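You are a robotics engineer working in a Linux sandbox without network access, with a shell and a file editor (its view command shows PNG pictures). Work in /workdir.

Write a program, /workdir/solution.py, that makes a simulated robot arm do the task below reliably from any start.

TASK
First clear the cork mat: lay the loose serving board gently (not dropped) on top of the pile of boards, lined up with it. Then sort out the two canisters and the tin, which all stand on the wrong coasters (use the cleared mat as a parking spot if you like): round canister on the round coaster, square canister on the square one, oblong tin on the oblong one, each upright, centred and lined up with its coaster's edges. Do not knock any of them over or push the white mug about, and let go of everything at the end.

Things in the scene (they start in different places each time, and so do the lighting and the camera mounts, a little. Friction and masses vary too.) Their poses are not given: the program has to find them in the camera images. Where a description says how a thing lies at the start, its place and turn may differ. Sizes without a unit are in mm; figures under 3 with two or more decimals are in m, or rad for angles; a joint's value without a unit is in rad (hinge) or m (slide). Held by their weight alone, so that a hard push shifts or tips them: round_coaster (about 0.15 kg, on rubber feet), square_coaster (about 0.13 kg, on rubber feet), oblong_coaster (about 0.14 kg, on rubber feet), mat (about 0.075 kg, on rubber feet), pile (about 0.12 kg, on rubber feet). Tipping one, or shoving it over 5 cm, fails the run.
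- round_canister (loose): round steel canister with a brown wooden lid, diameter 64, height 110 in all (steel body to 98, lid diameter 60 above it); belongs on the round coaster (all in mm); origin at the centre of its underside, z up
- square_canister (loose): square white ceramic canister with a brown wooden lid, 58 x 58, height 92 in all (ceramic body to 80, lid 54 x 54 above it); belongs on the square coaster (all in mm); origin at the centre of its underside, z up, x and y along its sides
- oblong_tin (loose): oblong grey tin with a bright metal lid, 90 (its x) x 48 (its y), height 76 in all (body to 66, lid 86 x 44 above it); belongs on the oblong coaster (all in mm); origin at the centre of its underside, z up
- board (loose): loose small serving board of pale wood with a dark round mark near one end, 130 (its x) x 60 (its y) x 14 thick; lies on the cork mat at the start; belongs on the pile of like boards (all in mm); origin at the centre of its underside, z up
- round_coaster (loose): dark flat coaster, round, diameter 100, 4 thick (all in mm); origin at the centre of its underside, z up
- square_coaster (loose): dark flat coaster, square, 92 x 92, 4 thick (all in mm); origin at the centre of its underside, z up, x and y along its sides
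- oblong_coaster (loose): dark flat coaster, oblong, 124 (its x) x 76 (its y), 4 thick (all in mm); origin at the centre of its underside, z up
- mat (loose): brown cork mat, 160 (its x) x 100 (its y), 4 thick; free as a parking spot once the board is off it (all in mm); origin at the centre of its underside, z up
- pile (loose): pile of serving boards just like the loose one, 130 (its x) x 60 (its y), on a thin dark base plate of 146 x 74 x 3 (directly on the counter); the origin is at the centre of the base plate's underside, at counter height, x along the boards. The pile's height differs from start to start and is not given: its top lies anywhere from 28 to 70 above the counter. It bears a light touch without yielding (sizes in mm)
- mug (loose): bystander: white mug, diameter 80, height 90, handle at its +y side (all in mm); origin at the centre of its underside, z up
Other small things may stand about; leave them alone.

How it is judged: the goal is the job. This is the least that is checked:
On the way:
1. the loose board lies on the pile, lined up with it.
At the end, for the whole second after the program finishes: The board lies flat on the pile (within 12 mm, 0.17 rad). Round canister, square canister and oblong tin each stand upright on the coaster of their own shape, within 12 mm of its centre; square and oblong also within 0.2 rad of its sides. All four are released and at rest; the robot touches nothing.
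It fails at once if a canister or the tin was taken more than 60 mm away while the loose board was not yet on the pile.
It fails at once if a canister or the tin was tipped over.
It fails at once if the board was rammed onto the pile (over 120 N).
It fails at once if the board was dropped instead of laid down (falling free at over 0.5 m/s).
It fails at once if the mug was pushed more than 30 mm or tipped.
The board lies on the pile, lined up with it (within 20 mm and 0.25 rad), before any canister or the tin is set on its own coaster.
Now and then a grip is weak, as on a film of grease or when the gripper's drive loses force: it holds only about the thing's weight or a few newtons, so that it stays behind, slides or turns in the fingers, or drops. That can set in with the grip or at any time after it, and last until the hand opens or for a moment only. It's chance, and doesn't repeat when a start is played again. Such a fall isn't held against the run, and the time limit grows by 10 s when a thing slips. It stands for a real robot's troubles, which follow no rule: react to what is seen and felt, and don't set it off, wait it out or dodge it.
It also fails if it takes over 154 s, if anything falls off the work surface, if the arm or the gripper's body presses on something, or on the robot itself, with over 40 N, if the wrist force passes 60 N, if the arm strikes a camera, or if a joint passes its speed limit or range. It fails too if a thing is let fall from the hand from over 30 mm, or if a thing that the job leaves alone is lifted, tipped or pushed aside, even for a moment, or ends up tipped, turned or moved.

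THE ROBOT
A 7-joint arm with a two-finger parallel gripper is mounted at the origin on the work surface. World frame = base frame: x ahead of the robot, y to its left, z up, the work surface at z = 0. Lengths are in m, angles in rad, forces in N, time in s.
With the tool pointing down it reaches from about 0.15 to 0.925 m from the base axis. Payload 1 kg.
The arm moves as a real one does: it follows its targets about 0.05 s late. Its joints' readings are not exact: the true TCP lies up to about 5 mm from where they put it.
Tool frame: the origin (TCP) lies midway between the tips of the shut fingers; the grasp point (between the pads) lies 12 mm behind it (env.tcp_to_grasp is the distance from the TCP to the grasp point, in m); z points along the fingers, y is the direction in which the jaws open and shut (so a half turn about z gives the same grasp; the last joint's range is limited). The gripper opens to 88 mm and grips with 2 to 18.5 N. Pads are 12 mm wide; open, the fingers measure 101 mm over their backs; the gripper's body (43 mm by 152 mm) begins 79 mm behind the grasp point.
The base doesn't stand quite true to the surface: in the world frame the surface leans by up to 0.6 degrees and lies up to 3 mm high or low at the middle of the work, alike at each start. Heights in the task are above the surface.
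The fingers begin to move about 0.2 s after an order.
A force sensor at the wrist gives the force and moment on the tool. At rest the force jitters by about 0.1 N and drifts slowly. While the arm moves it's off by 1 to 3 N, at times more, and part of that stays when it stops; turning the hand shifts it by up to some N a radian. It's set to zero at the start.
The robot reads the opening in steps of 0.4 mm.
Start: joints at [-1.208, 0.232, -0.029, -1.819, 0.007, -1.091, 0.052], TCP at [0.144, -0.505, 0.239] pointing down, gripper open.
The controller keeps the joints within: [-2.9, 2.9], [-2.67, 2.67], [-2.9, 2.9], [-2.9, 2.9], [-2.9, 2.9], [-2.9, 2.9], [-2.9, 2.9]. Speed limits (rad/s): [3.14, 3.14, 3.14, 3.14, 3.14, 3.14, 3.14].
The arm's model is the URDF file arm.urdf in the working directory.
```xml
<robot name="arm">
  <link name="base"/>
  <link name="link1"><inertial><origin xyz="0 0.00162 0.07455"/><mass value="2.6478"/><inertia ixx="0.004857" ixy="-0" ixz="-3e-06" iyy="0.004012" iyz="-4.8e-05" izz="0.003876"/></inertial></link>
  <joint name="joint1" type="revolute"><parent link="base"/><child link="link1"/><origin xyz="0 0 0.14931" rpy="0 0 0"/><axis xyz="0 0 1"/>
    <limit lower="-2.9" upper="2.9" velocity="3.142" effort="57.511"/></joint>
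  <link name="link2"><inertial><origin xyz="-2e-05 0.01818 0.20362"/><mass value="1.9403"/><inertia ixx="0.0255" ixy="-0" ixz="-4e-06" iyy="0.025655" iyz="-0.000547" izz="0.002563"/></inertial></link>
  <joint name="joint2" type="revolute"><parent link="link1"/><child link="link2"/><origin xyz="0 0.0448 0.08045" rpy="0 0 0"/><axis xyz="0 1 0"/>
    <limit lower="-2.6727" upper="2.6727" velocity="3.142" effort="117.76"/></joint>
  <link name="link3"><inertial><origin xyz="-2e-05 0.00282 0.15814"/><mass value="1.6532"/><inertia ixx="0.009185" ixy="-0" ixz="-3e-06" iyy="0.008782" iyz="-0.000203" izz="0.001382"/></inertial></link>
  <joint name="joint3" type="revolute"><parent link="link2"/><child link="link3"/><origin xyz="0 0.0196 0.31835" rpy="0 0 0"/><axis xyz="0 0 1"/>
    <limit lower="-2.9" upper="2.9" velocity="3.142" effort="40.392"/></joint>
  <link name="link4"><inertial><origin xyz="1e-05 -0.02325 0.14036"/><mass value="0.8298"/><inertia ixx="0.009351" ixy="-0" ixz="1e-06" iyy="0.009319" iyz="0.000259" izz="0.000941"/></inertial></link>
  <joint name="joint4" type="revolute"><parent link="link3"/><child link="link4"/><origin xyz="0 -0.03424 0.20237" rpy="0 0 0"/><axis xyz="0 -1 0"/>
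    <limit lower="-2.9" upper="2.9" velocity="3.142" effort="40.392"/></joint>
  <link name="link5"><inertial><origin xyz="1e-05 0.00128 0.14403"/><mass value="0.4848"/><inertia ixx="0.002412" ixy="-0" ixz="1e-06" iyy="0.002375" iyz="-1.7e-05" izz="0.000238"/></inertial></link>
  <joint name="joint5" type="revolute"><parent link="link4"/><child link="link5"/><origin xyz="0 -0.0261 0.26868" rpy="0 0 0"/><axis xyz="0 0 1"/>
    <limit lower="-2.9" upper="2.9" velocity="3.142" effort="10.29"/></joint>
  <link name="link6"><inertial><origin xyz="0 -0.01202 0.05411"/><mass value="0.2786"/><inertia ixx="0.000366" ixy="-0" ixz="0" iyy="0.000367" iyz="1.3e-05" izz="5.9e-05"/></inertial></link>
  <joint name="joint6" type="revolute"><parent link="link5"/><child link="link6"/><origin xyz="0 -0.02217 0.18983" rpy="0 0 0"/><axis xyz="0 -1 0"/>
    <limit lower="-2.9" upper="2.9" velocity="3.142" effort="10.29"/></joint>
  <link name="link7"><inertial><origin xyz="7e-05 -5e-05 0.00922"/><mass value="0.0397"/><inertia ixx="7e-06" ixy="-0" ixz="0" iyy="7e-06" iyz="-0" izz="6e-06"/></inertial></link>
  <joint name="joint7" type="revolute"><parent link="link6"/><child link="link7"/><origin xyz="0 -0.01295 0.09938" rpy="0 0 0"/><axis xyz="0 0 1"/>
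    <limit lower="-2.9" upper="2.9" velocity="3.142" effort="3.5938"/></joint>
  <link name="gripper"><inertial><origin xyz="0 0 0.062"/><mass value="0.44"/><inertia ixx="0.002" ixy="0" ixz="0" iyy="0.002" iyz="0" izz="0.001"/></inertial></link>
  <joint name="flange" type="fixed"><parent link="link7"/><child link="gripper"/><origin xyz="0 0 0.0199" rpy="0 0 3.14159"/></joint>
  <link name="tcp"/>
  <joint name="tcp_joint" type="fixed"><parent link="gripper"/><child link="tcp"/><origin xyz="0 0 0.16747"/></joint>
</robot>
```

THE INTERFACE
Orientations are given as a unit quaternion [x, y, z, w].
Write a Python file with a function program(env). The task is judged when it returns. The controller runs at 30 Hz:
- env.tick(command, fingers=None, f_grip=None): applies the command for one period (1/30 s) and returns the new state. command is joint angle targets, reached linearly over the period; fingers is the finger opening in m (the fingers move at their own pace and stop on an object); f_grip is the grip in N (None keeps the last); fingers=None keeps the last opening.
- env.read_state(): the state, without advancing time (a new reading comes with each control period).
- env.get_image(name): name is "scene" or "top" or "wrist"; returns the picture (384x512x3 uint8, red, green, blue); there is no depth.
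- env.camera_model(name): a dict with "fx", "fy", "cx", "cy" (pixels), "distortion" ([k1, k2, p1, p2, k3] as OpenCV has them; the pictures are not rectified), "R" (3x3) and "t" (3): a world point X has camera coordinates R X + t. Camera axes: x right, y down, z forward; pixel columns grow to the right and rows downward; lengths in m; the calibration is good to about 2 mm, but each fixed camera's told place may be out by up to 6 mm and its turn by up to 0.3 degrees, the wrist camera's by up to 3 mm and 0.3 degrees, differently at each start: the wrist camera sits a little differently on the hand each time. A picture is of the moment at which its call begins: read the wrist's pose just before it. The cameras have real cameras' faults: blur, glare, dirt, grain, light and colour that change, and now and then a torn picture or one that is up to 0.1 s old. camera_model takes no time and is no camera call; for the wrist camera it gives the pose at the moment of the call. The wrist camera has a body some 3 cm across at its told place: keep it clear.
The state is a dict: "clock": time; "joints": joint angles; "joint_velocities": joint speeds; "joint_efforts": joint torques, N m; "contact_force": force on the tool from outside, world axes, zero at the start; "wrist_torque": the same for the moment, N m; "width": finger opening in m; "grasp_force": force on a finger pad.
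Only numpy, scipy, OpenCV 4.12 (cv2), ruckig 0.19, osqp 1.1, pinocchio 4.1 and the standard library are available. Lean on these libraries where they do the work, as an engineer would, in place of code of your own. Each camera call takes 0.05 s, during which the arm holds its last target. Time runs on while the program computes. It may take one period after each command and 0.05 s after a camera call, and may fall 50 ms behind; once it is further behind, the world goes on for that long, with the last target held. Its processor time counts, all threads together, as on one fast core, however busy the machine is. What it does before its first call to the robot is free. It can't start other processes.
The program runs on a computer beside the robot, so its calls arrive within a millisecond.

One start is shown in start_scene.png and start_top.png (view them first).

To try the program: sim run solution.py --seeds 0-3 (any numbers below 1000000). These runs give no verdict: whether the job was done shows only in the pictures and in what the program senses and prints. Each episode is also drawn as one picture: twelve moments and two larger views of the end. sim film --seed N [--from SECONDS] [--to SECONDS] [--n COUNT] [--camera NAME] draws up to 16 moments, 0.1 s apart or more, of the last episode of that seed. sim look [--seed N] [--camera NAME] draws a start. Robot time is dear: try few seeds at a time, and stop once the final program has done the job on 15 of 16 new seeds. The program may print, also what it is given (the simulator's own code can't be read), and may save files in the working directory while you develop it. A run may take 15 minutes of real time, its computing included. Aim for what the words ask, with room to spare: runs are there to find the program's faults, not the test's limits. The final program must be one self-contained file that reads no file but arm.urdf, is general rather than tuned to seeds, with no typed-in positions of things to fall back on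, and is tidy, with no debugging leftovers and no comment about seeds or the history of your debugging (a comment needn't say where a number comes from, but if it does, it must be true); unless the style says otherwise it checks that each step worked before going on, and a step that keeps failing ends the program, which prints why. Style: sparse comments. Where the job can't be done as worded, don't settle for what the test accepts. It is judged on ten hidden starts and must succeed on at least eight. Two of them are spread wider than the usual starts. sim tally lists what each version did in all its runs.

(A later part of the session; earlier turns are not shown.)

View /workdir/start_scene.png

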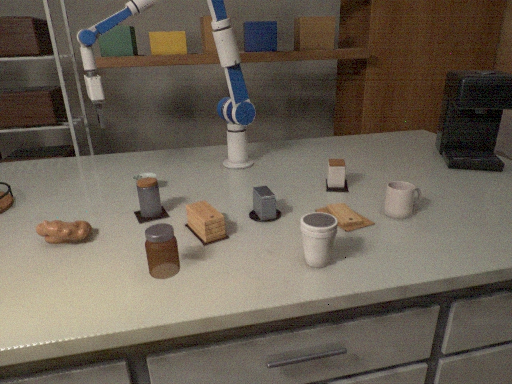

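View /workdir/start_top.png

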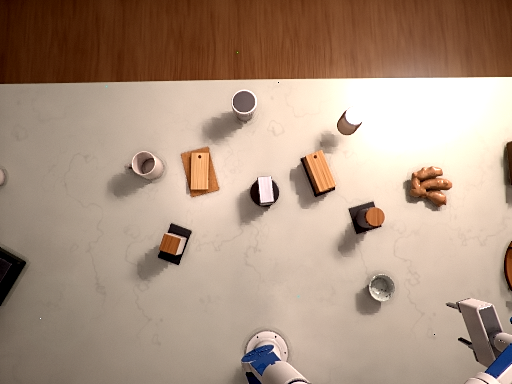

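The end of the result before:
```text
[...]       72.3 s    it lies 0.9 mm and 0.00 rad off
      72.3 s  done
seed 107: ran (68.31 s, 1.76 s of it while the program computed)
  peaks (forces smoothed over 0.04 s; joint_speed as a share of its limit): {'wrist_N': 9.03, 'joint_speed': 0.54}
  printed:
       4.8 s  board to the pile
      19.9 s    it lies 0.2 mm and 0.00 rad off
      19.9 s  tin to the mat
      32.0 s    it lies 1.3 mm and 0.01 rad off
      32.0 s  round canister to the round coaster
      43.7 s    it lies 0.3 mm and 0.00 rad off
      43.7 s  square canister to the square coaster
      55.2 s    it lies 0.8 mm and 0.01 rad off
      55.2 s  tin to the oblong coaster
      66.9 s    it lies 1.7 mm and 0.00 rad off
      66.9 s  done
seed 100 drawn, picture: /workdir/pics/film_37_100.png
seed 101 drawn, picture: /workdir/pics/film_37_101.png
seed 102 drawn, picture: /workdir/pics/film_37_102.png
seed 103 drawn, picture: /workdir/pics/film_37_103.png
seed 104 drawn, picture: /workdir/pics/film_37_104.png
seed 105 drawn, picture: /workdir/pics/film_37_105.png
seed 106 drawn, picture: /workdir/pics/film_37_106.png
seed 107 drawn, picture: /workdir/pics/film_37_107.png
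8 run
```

```bash
cd /workdir; sim run solution.py --seeds 108-115 | grep -v " to the "; python3 - <<'E'
import cv2,glob,numpy as np
ims=[]
for s in range(100,116):
    im=cv2.imread(sorted(glob.glob(f'pics/film_*_{s}.png'))[-1])[675:,600:][70:330,130:470]
    ims.append(cv2.putText(cv2.resize(im,None,fx=1.45,fy=1.45,interpolation=cv2.INTER_CUBIC),str(s),(5,20),0,.7,(0,255,255),2))
cv2.imwrite('dev/m.png',np.vstack([np.hstack(ims[i:i+4]) for i in range(0,16,4)]))
E
```

View /workdir/dev/m.png

```text
seed 108: ran (90.57 s, 1.52 s of it while the program computed)
  peaks (forces smoothed over 0.04 s; joint_speed as a share of its limit): {'wrist_N': 7.29, 'joint_speed': 0.54}
  printed:
      22.5 s    it lies 0.2 mm and 0.00 rad off
      36.1 s    it lies 1.0 mm and 0.00 rad off
      47.7 s    it lies 0.9 mm and 0.00 rad off
      59.5 s    it lies 2.2 mm and 0.00 rad off
      69.1 s    it slid in the fingers on lifting
      83.2 s    it lies 1.1 mm and 0.00 rad off
      89.1 s  done
seed 109: ran (91.72 s, 1.79 s of it while the program computed)
  peaks (forces smoothed over 0.04 s; joint_speed as a share of its limit): {'wrist_N': 8.38, 'joint_speed': 0.47}
  printed:
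      20.2 s    it lies 3.8 mm and 0.00 rad off
      36.5 s    it lies 1.0 mm and 0.00 rad off
      49.6 s    it lies 0.3 mm and 0.00 rad off
      58.8 s    it slid in the fingers on lifting
      72.2 s    it lies 2.3 mm and 0.01 rad off
      84.0 s    it lies 1.2 mm and 0.00 rad off
      90.3 s  done
seed 110: ran (75.1 s, 1.82 s of it while the program computed)
  peaks (forces smoothed over 0.04 s; joint_speed as a share of its limit): {'wrist_N': 8.76, 'joint_speed': 0.68}
  printed:
      19.4 s    it lies 0.5 mm and 0.01 rad off
      32.6 s    it lies 0.9 mm and 0.01 rad off
      47.7 s    it lies 0.8 mm and 0.00 rad off
      61.6 s    it lies 2.4 mm and 0.00 rad off
      73.7 s    it lies 1.5 mm and 0.00 rad off
      73.7 s  done
seed 111: ran (90.7 s, 1.78 s of it while the program computed)
  peaks (forces smoothed over 0.04 s; joint_speed as a share of its limit): {'wrist_N': 6.33, 'joint_speed': 0.78}
  printed:
      19.7 s    it lies 0.9 mm and 0.03 rad off
      34.0 s    it lies 1.2 mm and 0.00 rad off
      47.5 s    it lies 0.7 mm and 0.00 rad off
      56.9 s    it slid in the fingers on lifting
      70.6 s    it lies 2.8 mm and 0.01 rad off
      83.1 s    it lies 0.6 mm and 0.01 rad off
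      89.2 s  done
seed 112: ran (87.28 s, 1.49 s of it while the program computed)
  peaks (forces smoothed over 0.04 s; joint_speed as a share of its limit): {'wrist_N': 7.63, 'joint_speed': 0.59}
  printed:
      18.8 s    it lies 0.4 mm and 0.00 rad off
      28.7 s    it slid in the fingers on lifting
      42.3 s    it lies 2.2 mm and 0.00 rad off
      53.4 s    it lies 1.4 mm and 0.00 rad off
      67.0 s    it lies 1.7 mm and 0.00 rad off
      80.1 s    it lies 1.0 mm and 0.00 rad off
      85.8 s  done
seed 113: ran (71.03 s, 1.61 s of it while the program computed)
  peaks (forces smoothed over 0.04 s; joint_speed as a share of its limit): {'wrist_N': 7.55, 'joint_speed': 0.39}
  printed:
      19.7 s    it lies 0.5 mm and 0.01 rad off
      31.5 s    it lies 1.3 mm and 0.01 rad off
      43.3 s    it lies 0.2 mm and 0.00 rad off
      55.1 s    it lies 1.6 mm and 0.00 rad off
      69.6 s    it lies 0.8 mm and 0.00 rad off
      69.6 s  done
seed 114: ran (69.93 s, 1.68 s of it while the program computed)
  peaks (forces smoothed over 0.04 s; joint_speed as a share of its limit): {'wrist_N': 9.37, 'joint_speed': 0.67}
  printed:
      20.5 s    it lies 1.2 mm and 0.00 rad off
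      32.4 s    it lies 2.3 mm and 0.01 rad off
      43.5 s    it lies 1.3 mm and 0.00 rad off
      56.7 s    it lies 1.8 mm and 0.00 rad off
      68.5 s    it lies 1.4 mm and 0.00 rad off
      68.5 s  done
seed 115: ran (75.33 s, 1.71 s of it while the program computed)
  peaks (forces smoothed over 0.04 s; joint_speed as a share of its limit): {'wrist_N': 5.82, 'joint_speed': 0.67}
  printed:
      22.4 s    it lies 0.3 mm and 0.00 rad off
      34.3 s    it lies 1.3 mm and 0.00 rad off
      47.8 s    it lies 0.6 mm and 0.00 rad off
      61.1 s    it lies 2.0 mm and 0.00 rad off
      73.9 s    it lies 1.1 mm and 0.00 rad off
      73.9 s  done
seed 108 drawn, picture: /workdir/pics/film_45_108.png
seed 109 drawn, picture: /workdir/pics/film_45_109.png
seed 110 drawn, picture: /workdir/pics/film_45_110.png
seed 111 drawn, picture: /workdir/pics/film_45_111.png
seed 112 drawn, picture: /workdir/pics/film_45_112.png
seed 113 drawn, picture: /workdir/pics/film_45_113.png
seed 114 drawn, picture: /workdir/pics/film_45_114.png
seed 115 drawn, picture: /workdir/pics/film_45_115.png
8 run
```

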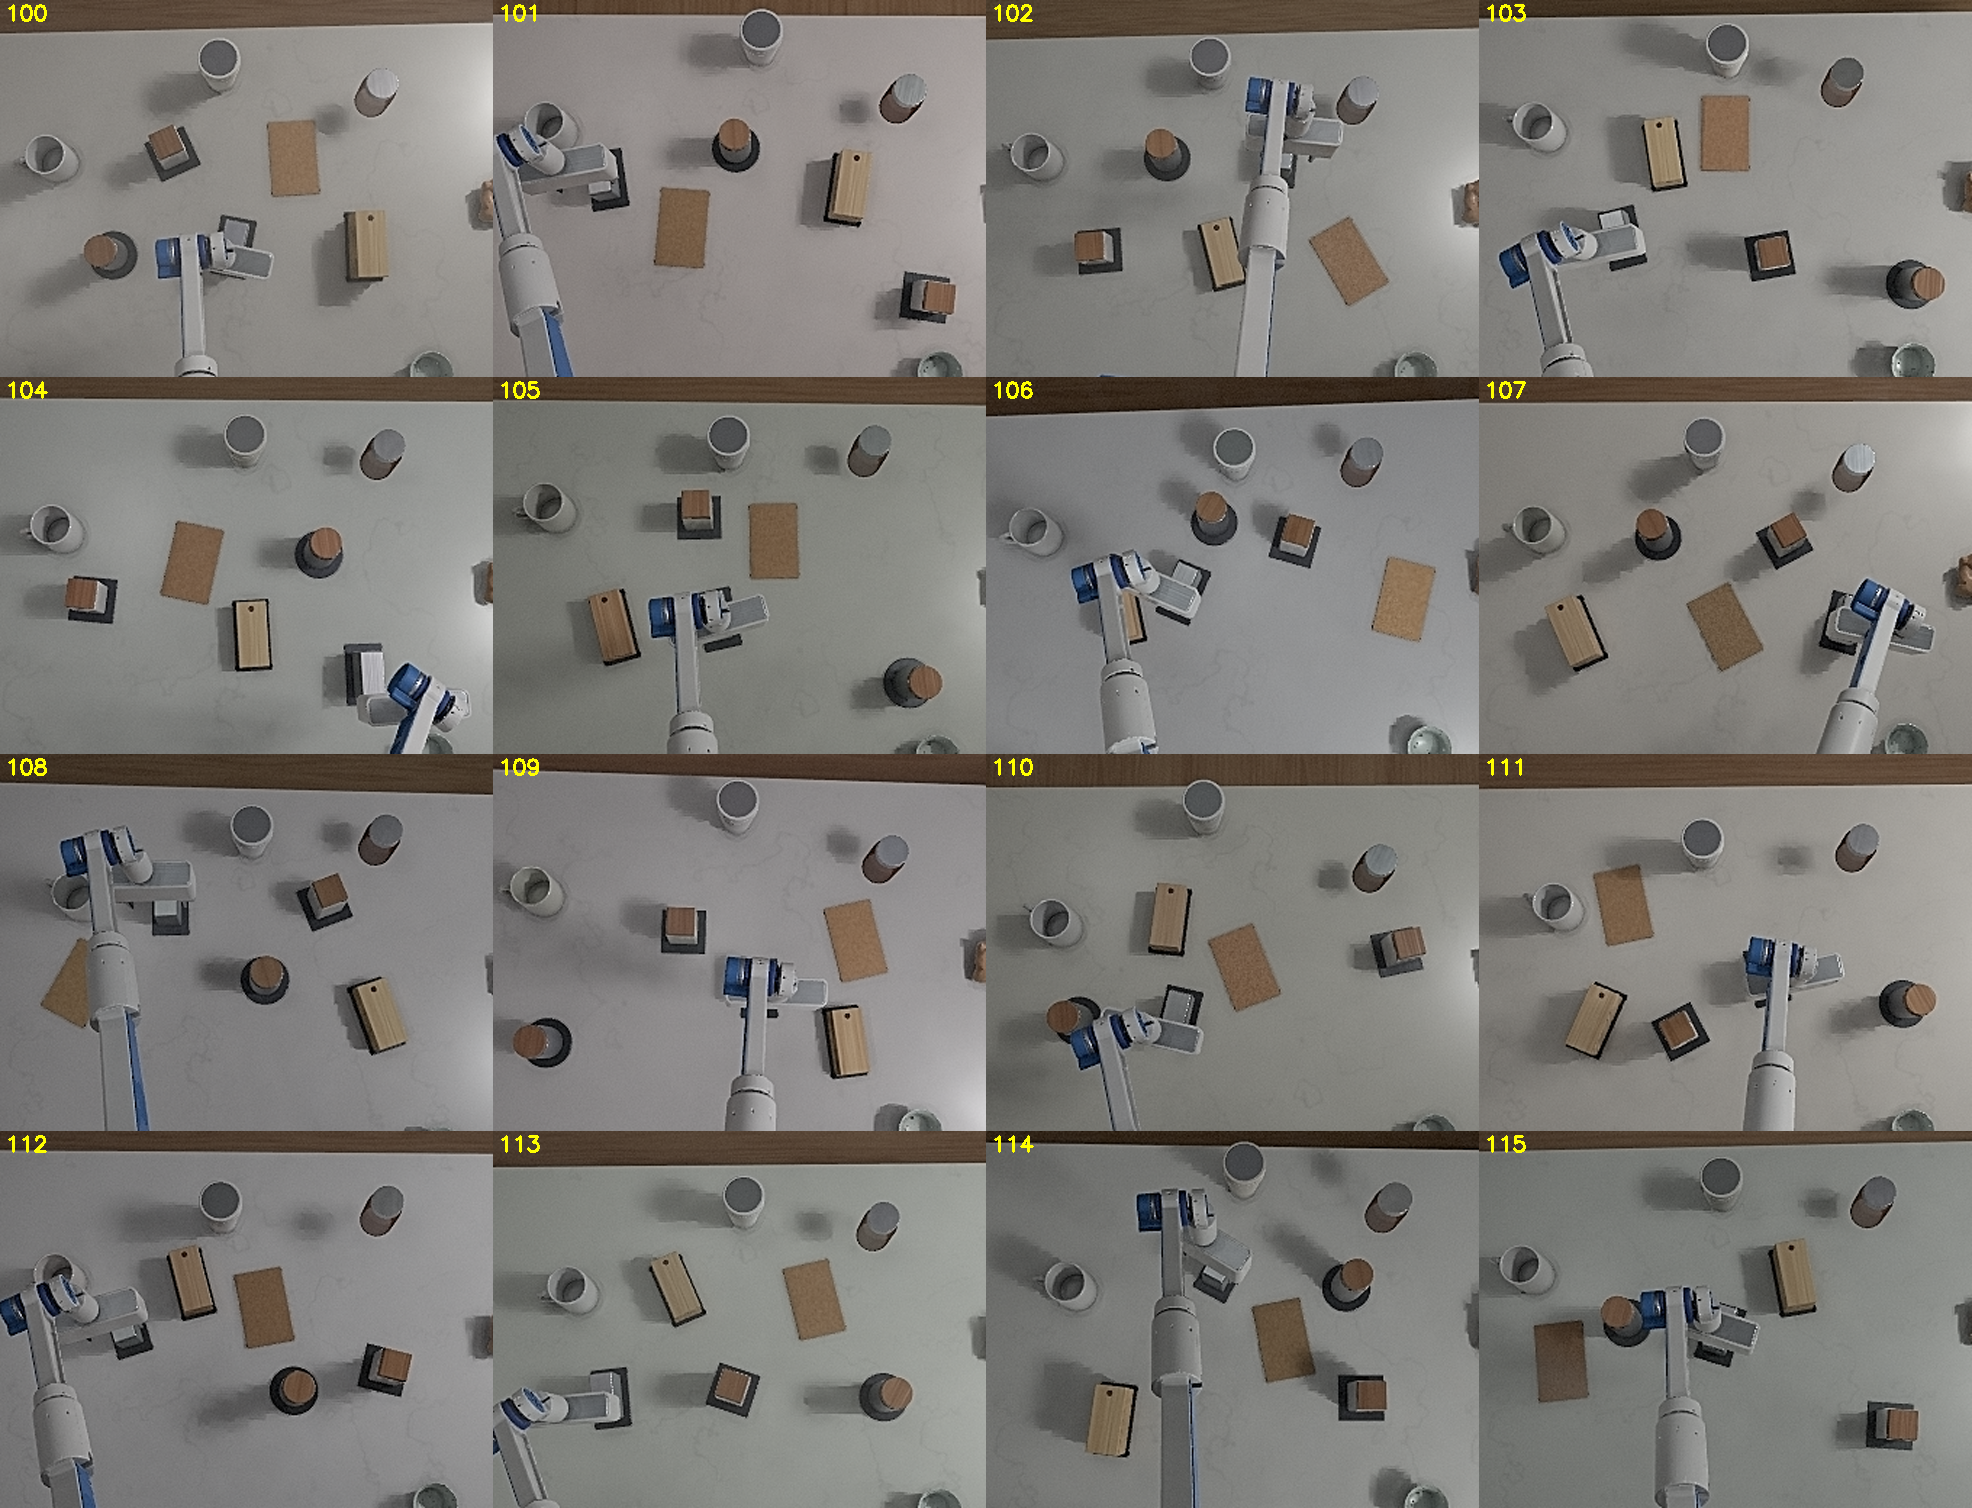

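```bash
cd /workdir; for a in "108 62 67" "109 52 57" "111 50 55" "112 22 27"; do set -- $a; sim film --seed $1 --from $2 --to $3 --n 8 --camera wrist; done; sim tally; python3 - <<'E'
import cv2,glob,numpy as np
ims=[cv2.imread(sorted(glob.glob(f'pics/film_*_{s}.png'))[-1])[675:,:600][30:270,190:430] for s in range(100,116)]
cv2.imwrite('dev/m.png',np.vstack([np.hstack(ims[i:i+8]) for i in (0,8)]))
cv2.imwrite('dev/m2.png',np.vstack([cv2.imread(sorted(glob.glob(f'pics/part_*_{s}.png'))[-1]) for s in (108,109,111,112)]))
E
```

View /workdir/dev/m.png

View /workdir/dev/m2.png

```text
picture: /workdir/pics/part_1_108.png
picture: /workdir/pics/part_2_109.png
picture: /workdir/pics/part_3_111.png
picture: /workdir/pics/part_4_112.png
version 1, dev/probe.py: 1 runs, on seeds 0; peak wrist force 0 N, highest fall 0 mm, largest shift of a thing to be left alone 0 mm
version 2, dev/collect.py: 2 runs, on seeds 0-1; peak wrist force 1 N, highest fall 0 mm, largest shift of a thing to be left alone 0 mm
version 3, dev/collect.py: 10 runs, on seeds 2-11; peak wrist force 1 N, highest fall 0 mm, largest shift of a thing to be left alone 0 mm
version 4, dev/logged.py: 8 runs, on seeds 0-1,20-25; peak wrist force 11 N, highest fall 0 mm, largest shift of a thing to be left alone 0 mm
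version 5, dev/logged.py: 4 runs, on seeds 30-33; peak wrist force 9 N, highest fall 0 mm, largest shift of a thing to be left alone 0 mm
version 6, dev/injA.py: 1 runs, on seeds 34; peak wrist force 0 N, highest fall 0 mm, largest shift of a thing to be left alone 0 mm
version 7, dev/injB.py: 1 runs, on seeds 35; peak wrist force 0 N, highest fall 0 mm, largest shift of a thing to be left alone 0 mm
version 8, dev/injA.py: 1 runs, on seeds 34; peak wrist force 7 N, highest fall 62 mm, largest shift of a thing to be left alone 1 mm
version 9, dev/injB.py: 1 runs, on seeds 35; peak wrist force 9 N, highest fall 12 mm, largest shift of a thing to be left alone 0 mm
version 10, solution.py as it stands: 16 runs, on seeds 100-115; peak wrist force 10 N, highest fall 0 mm, largest shift of a thing to be left alone 0 mm
```

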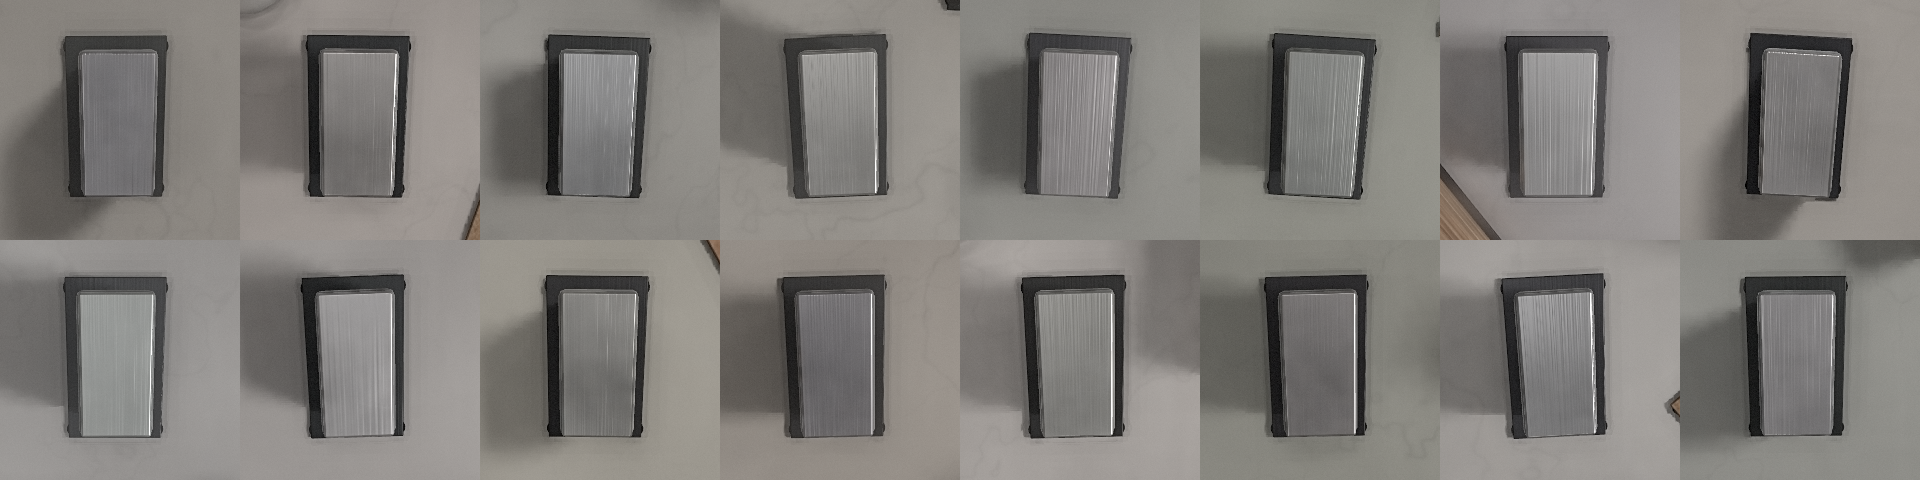

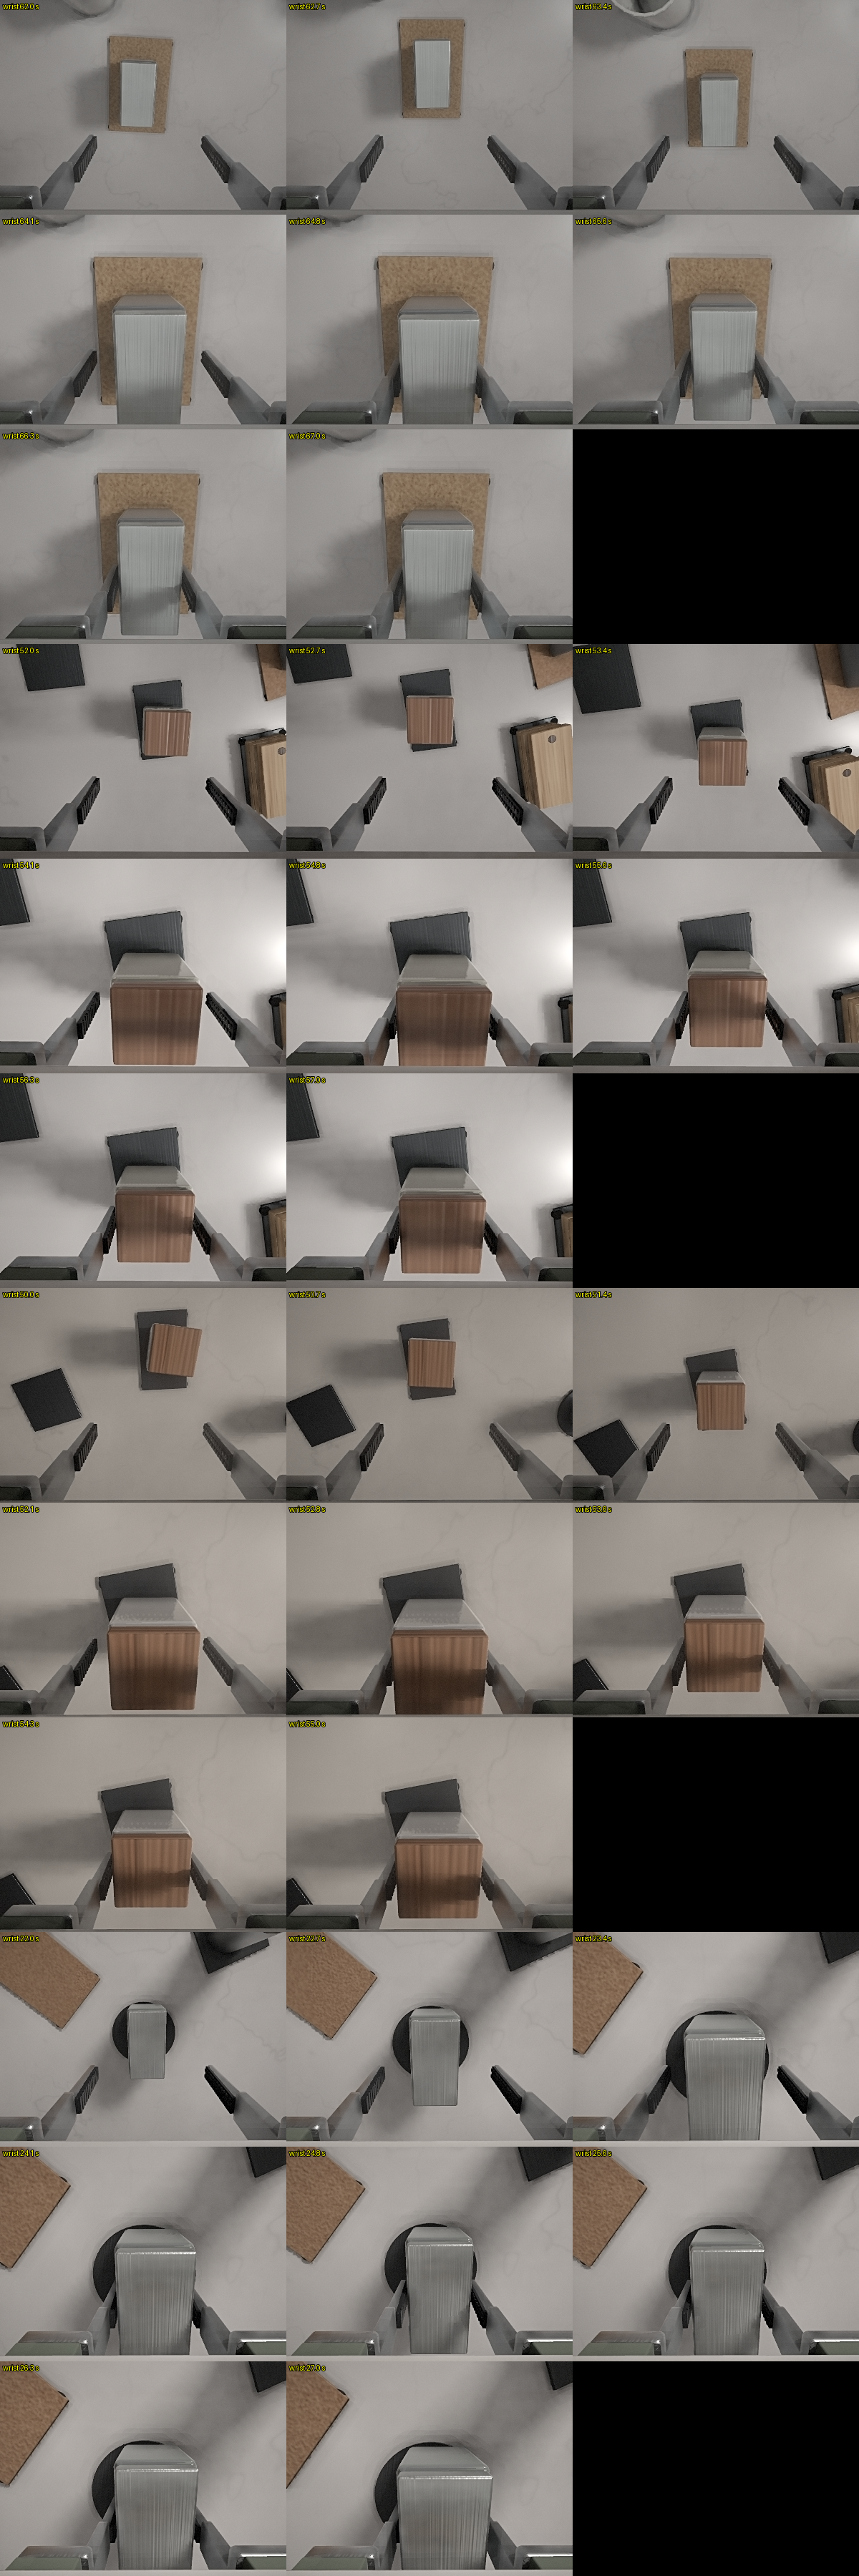

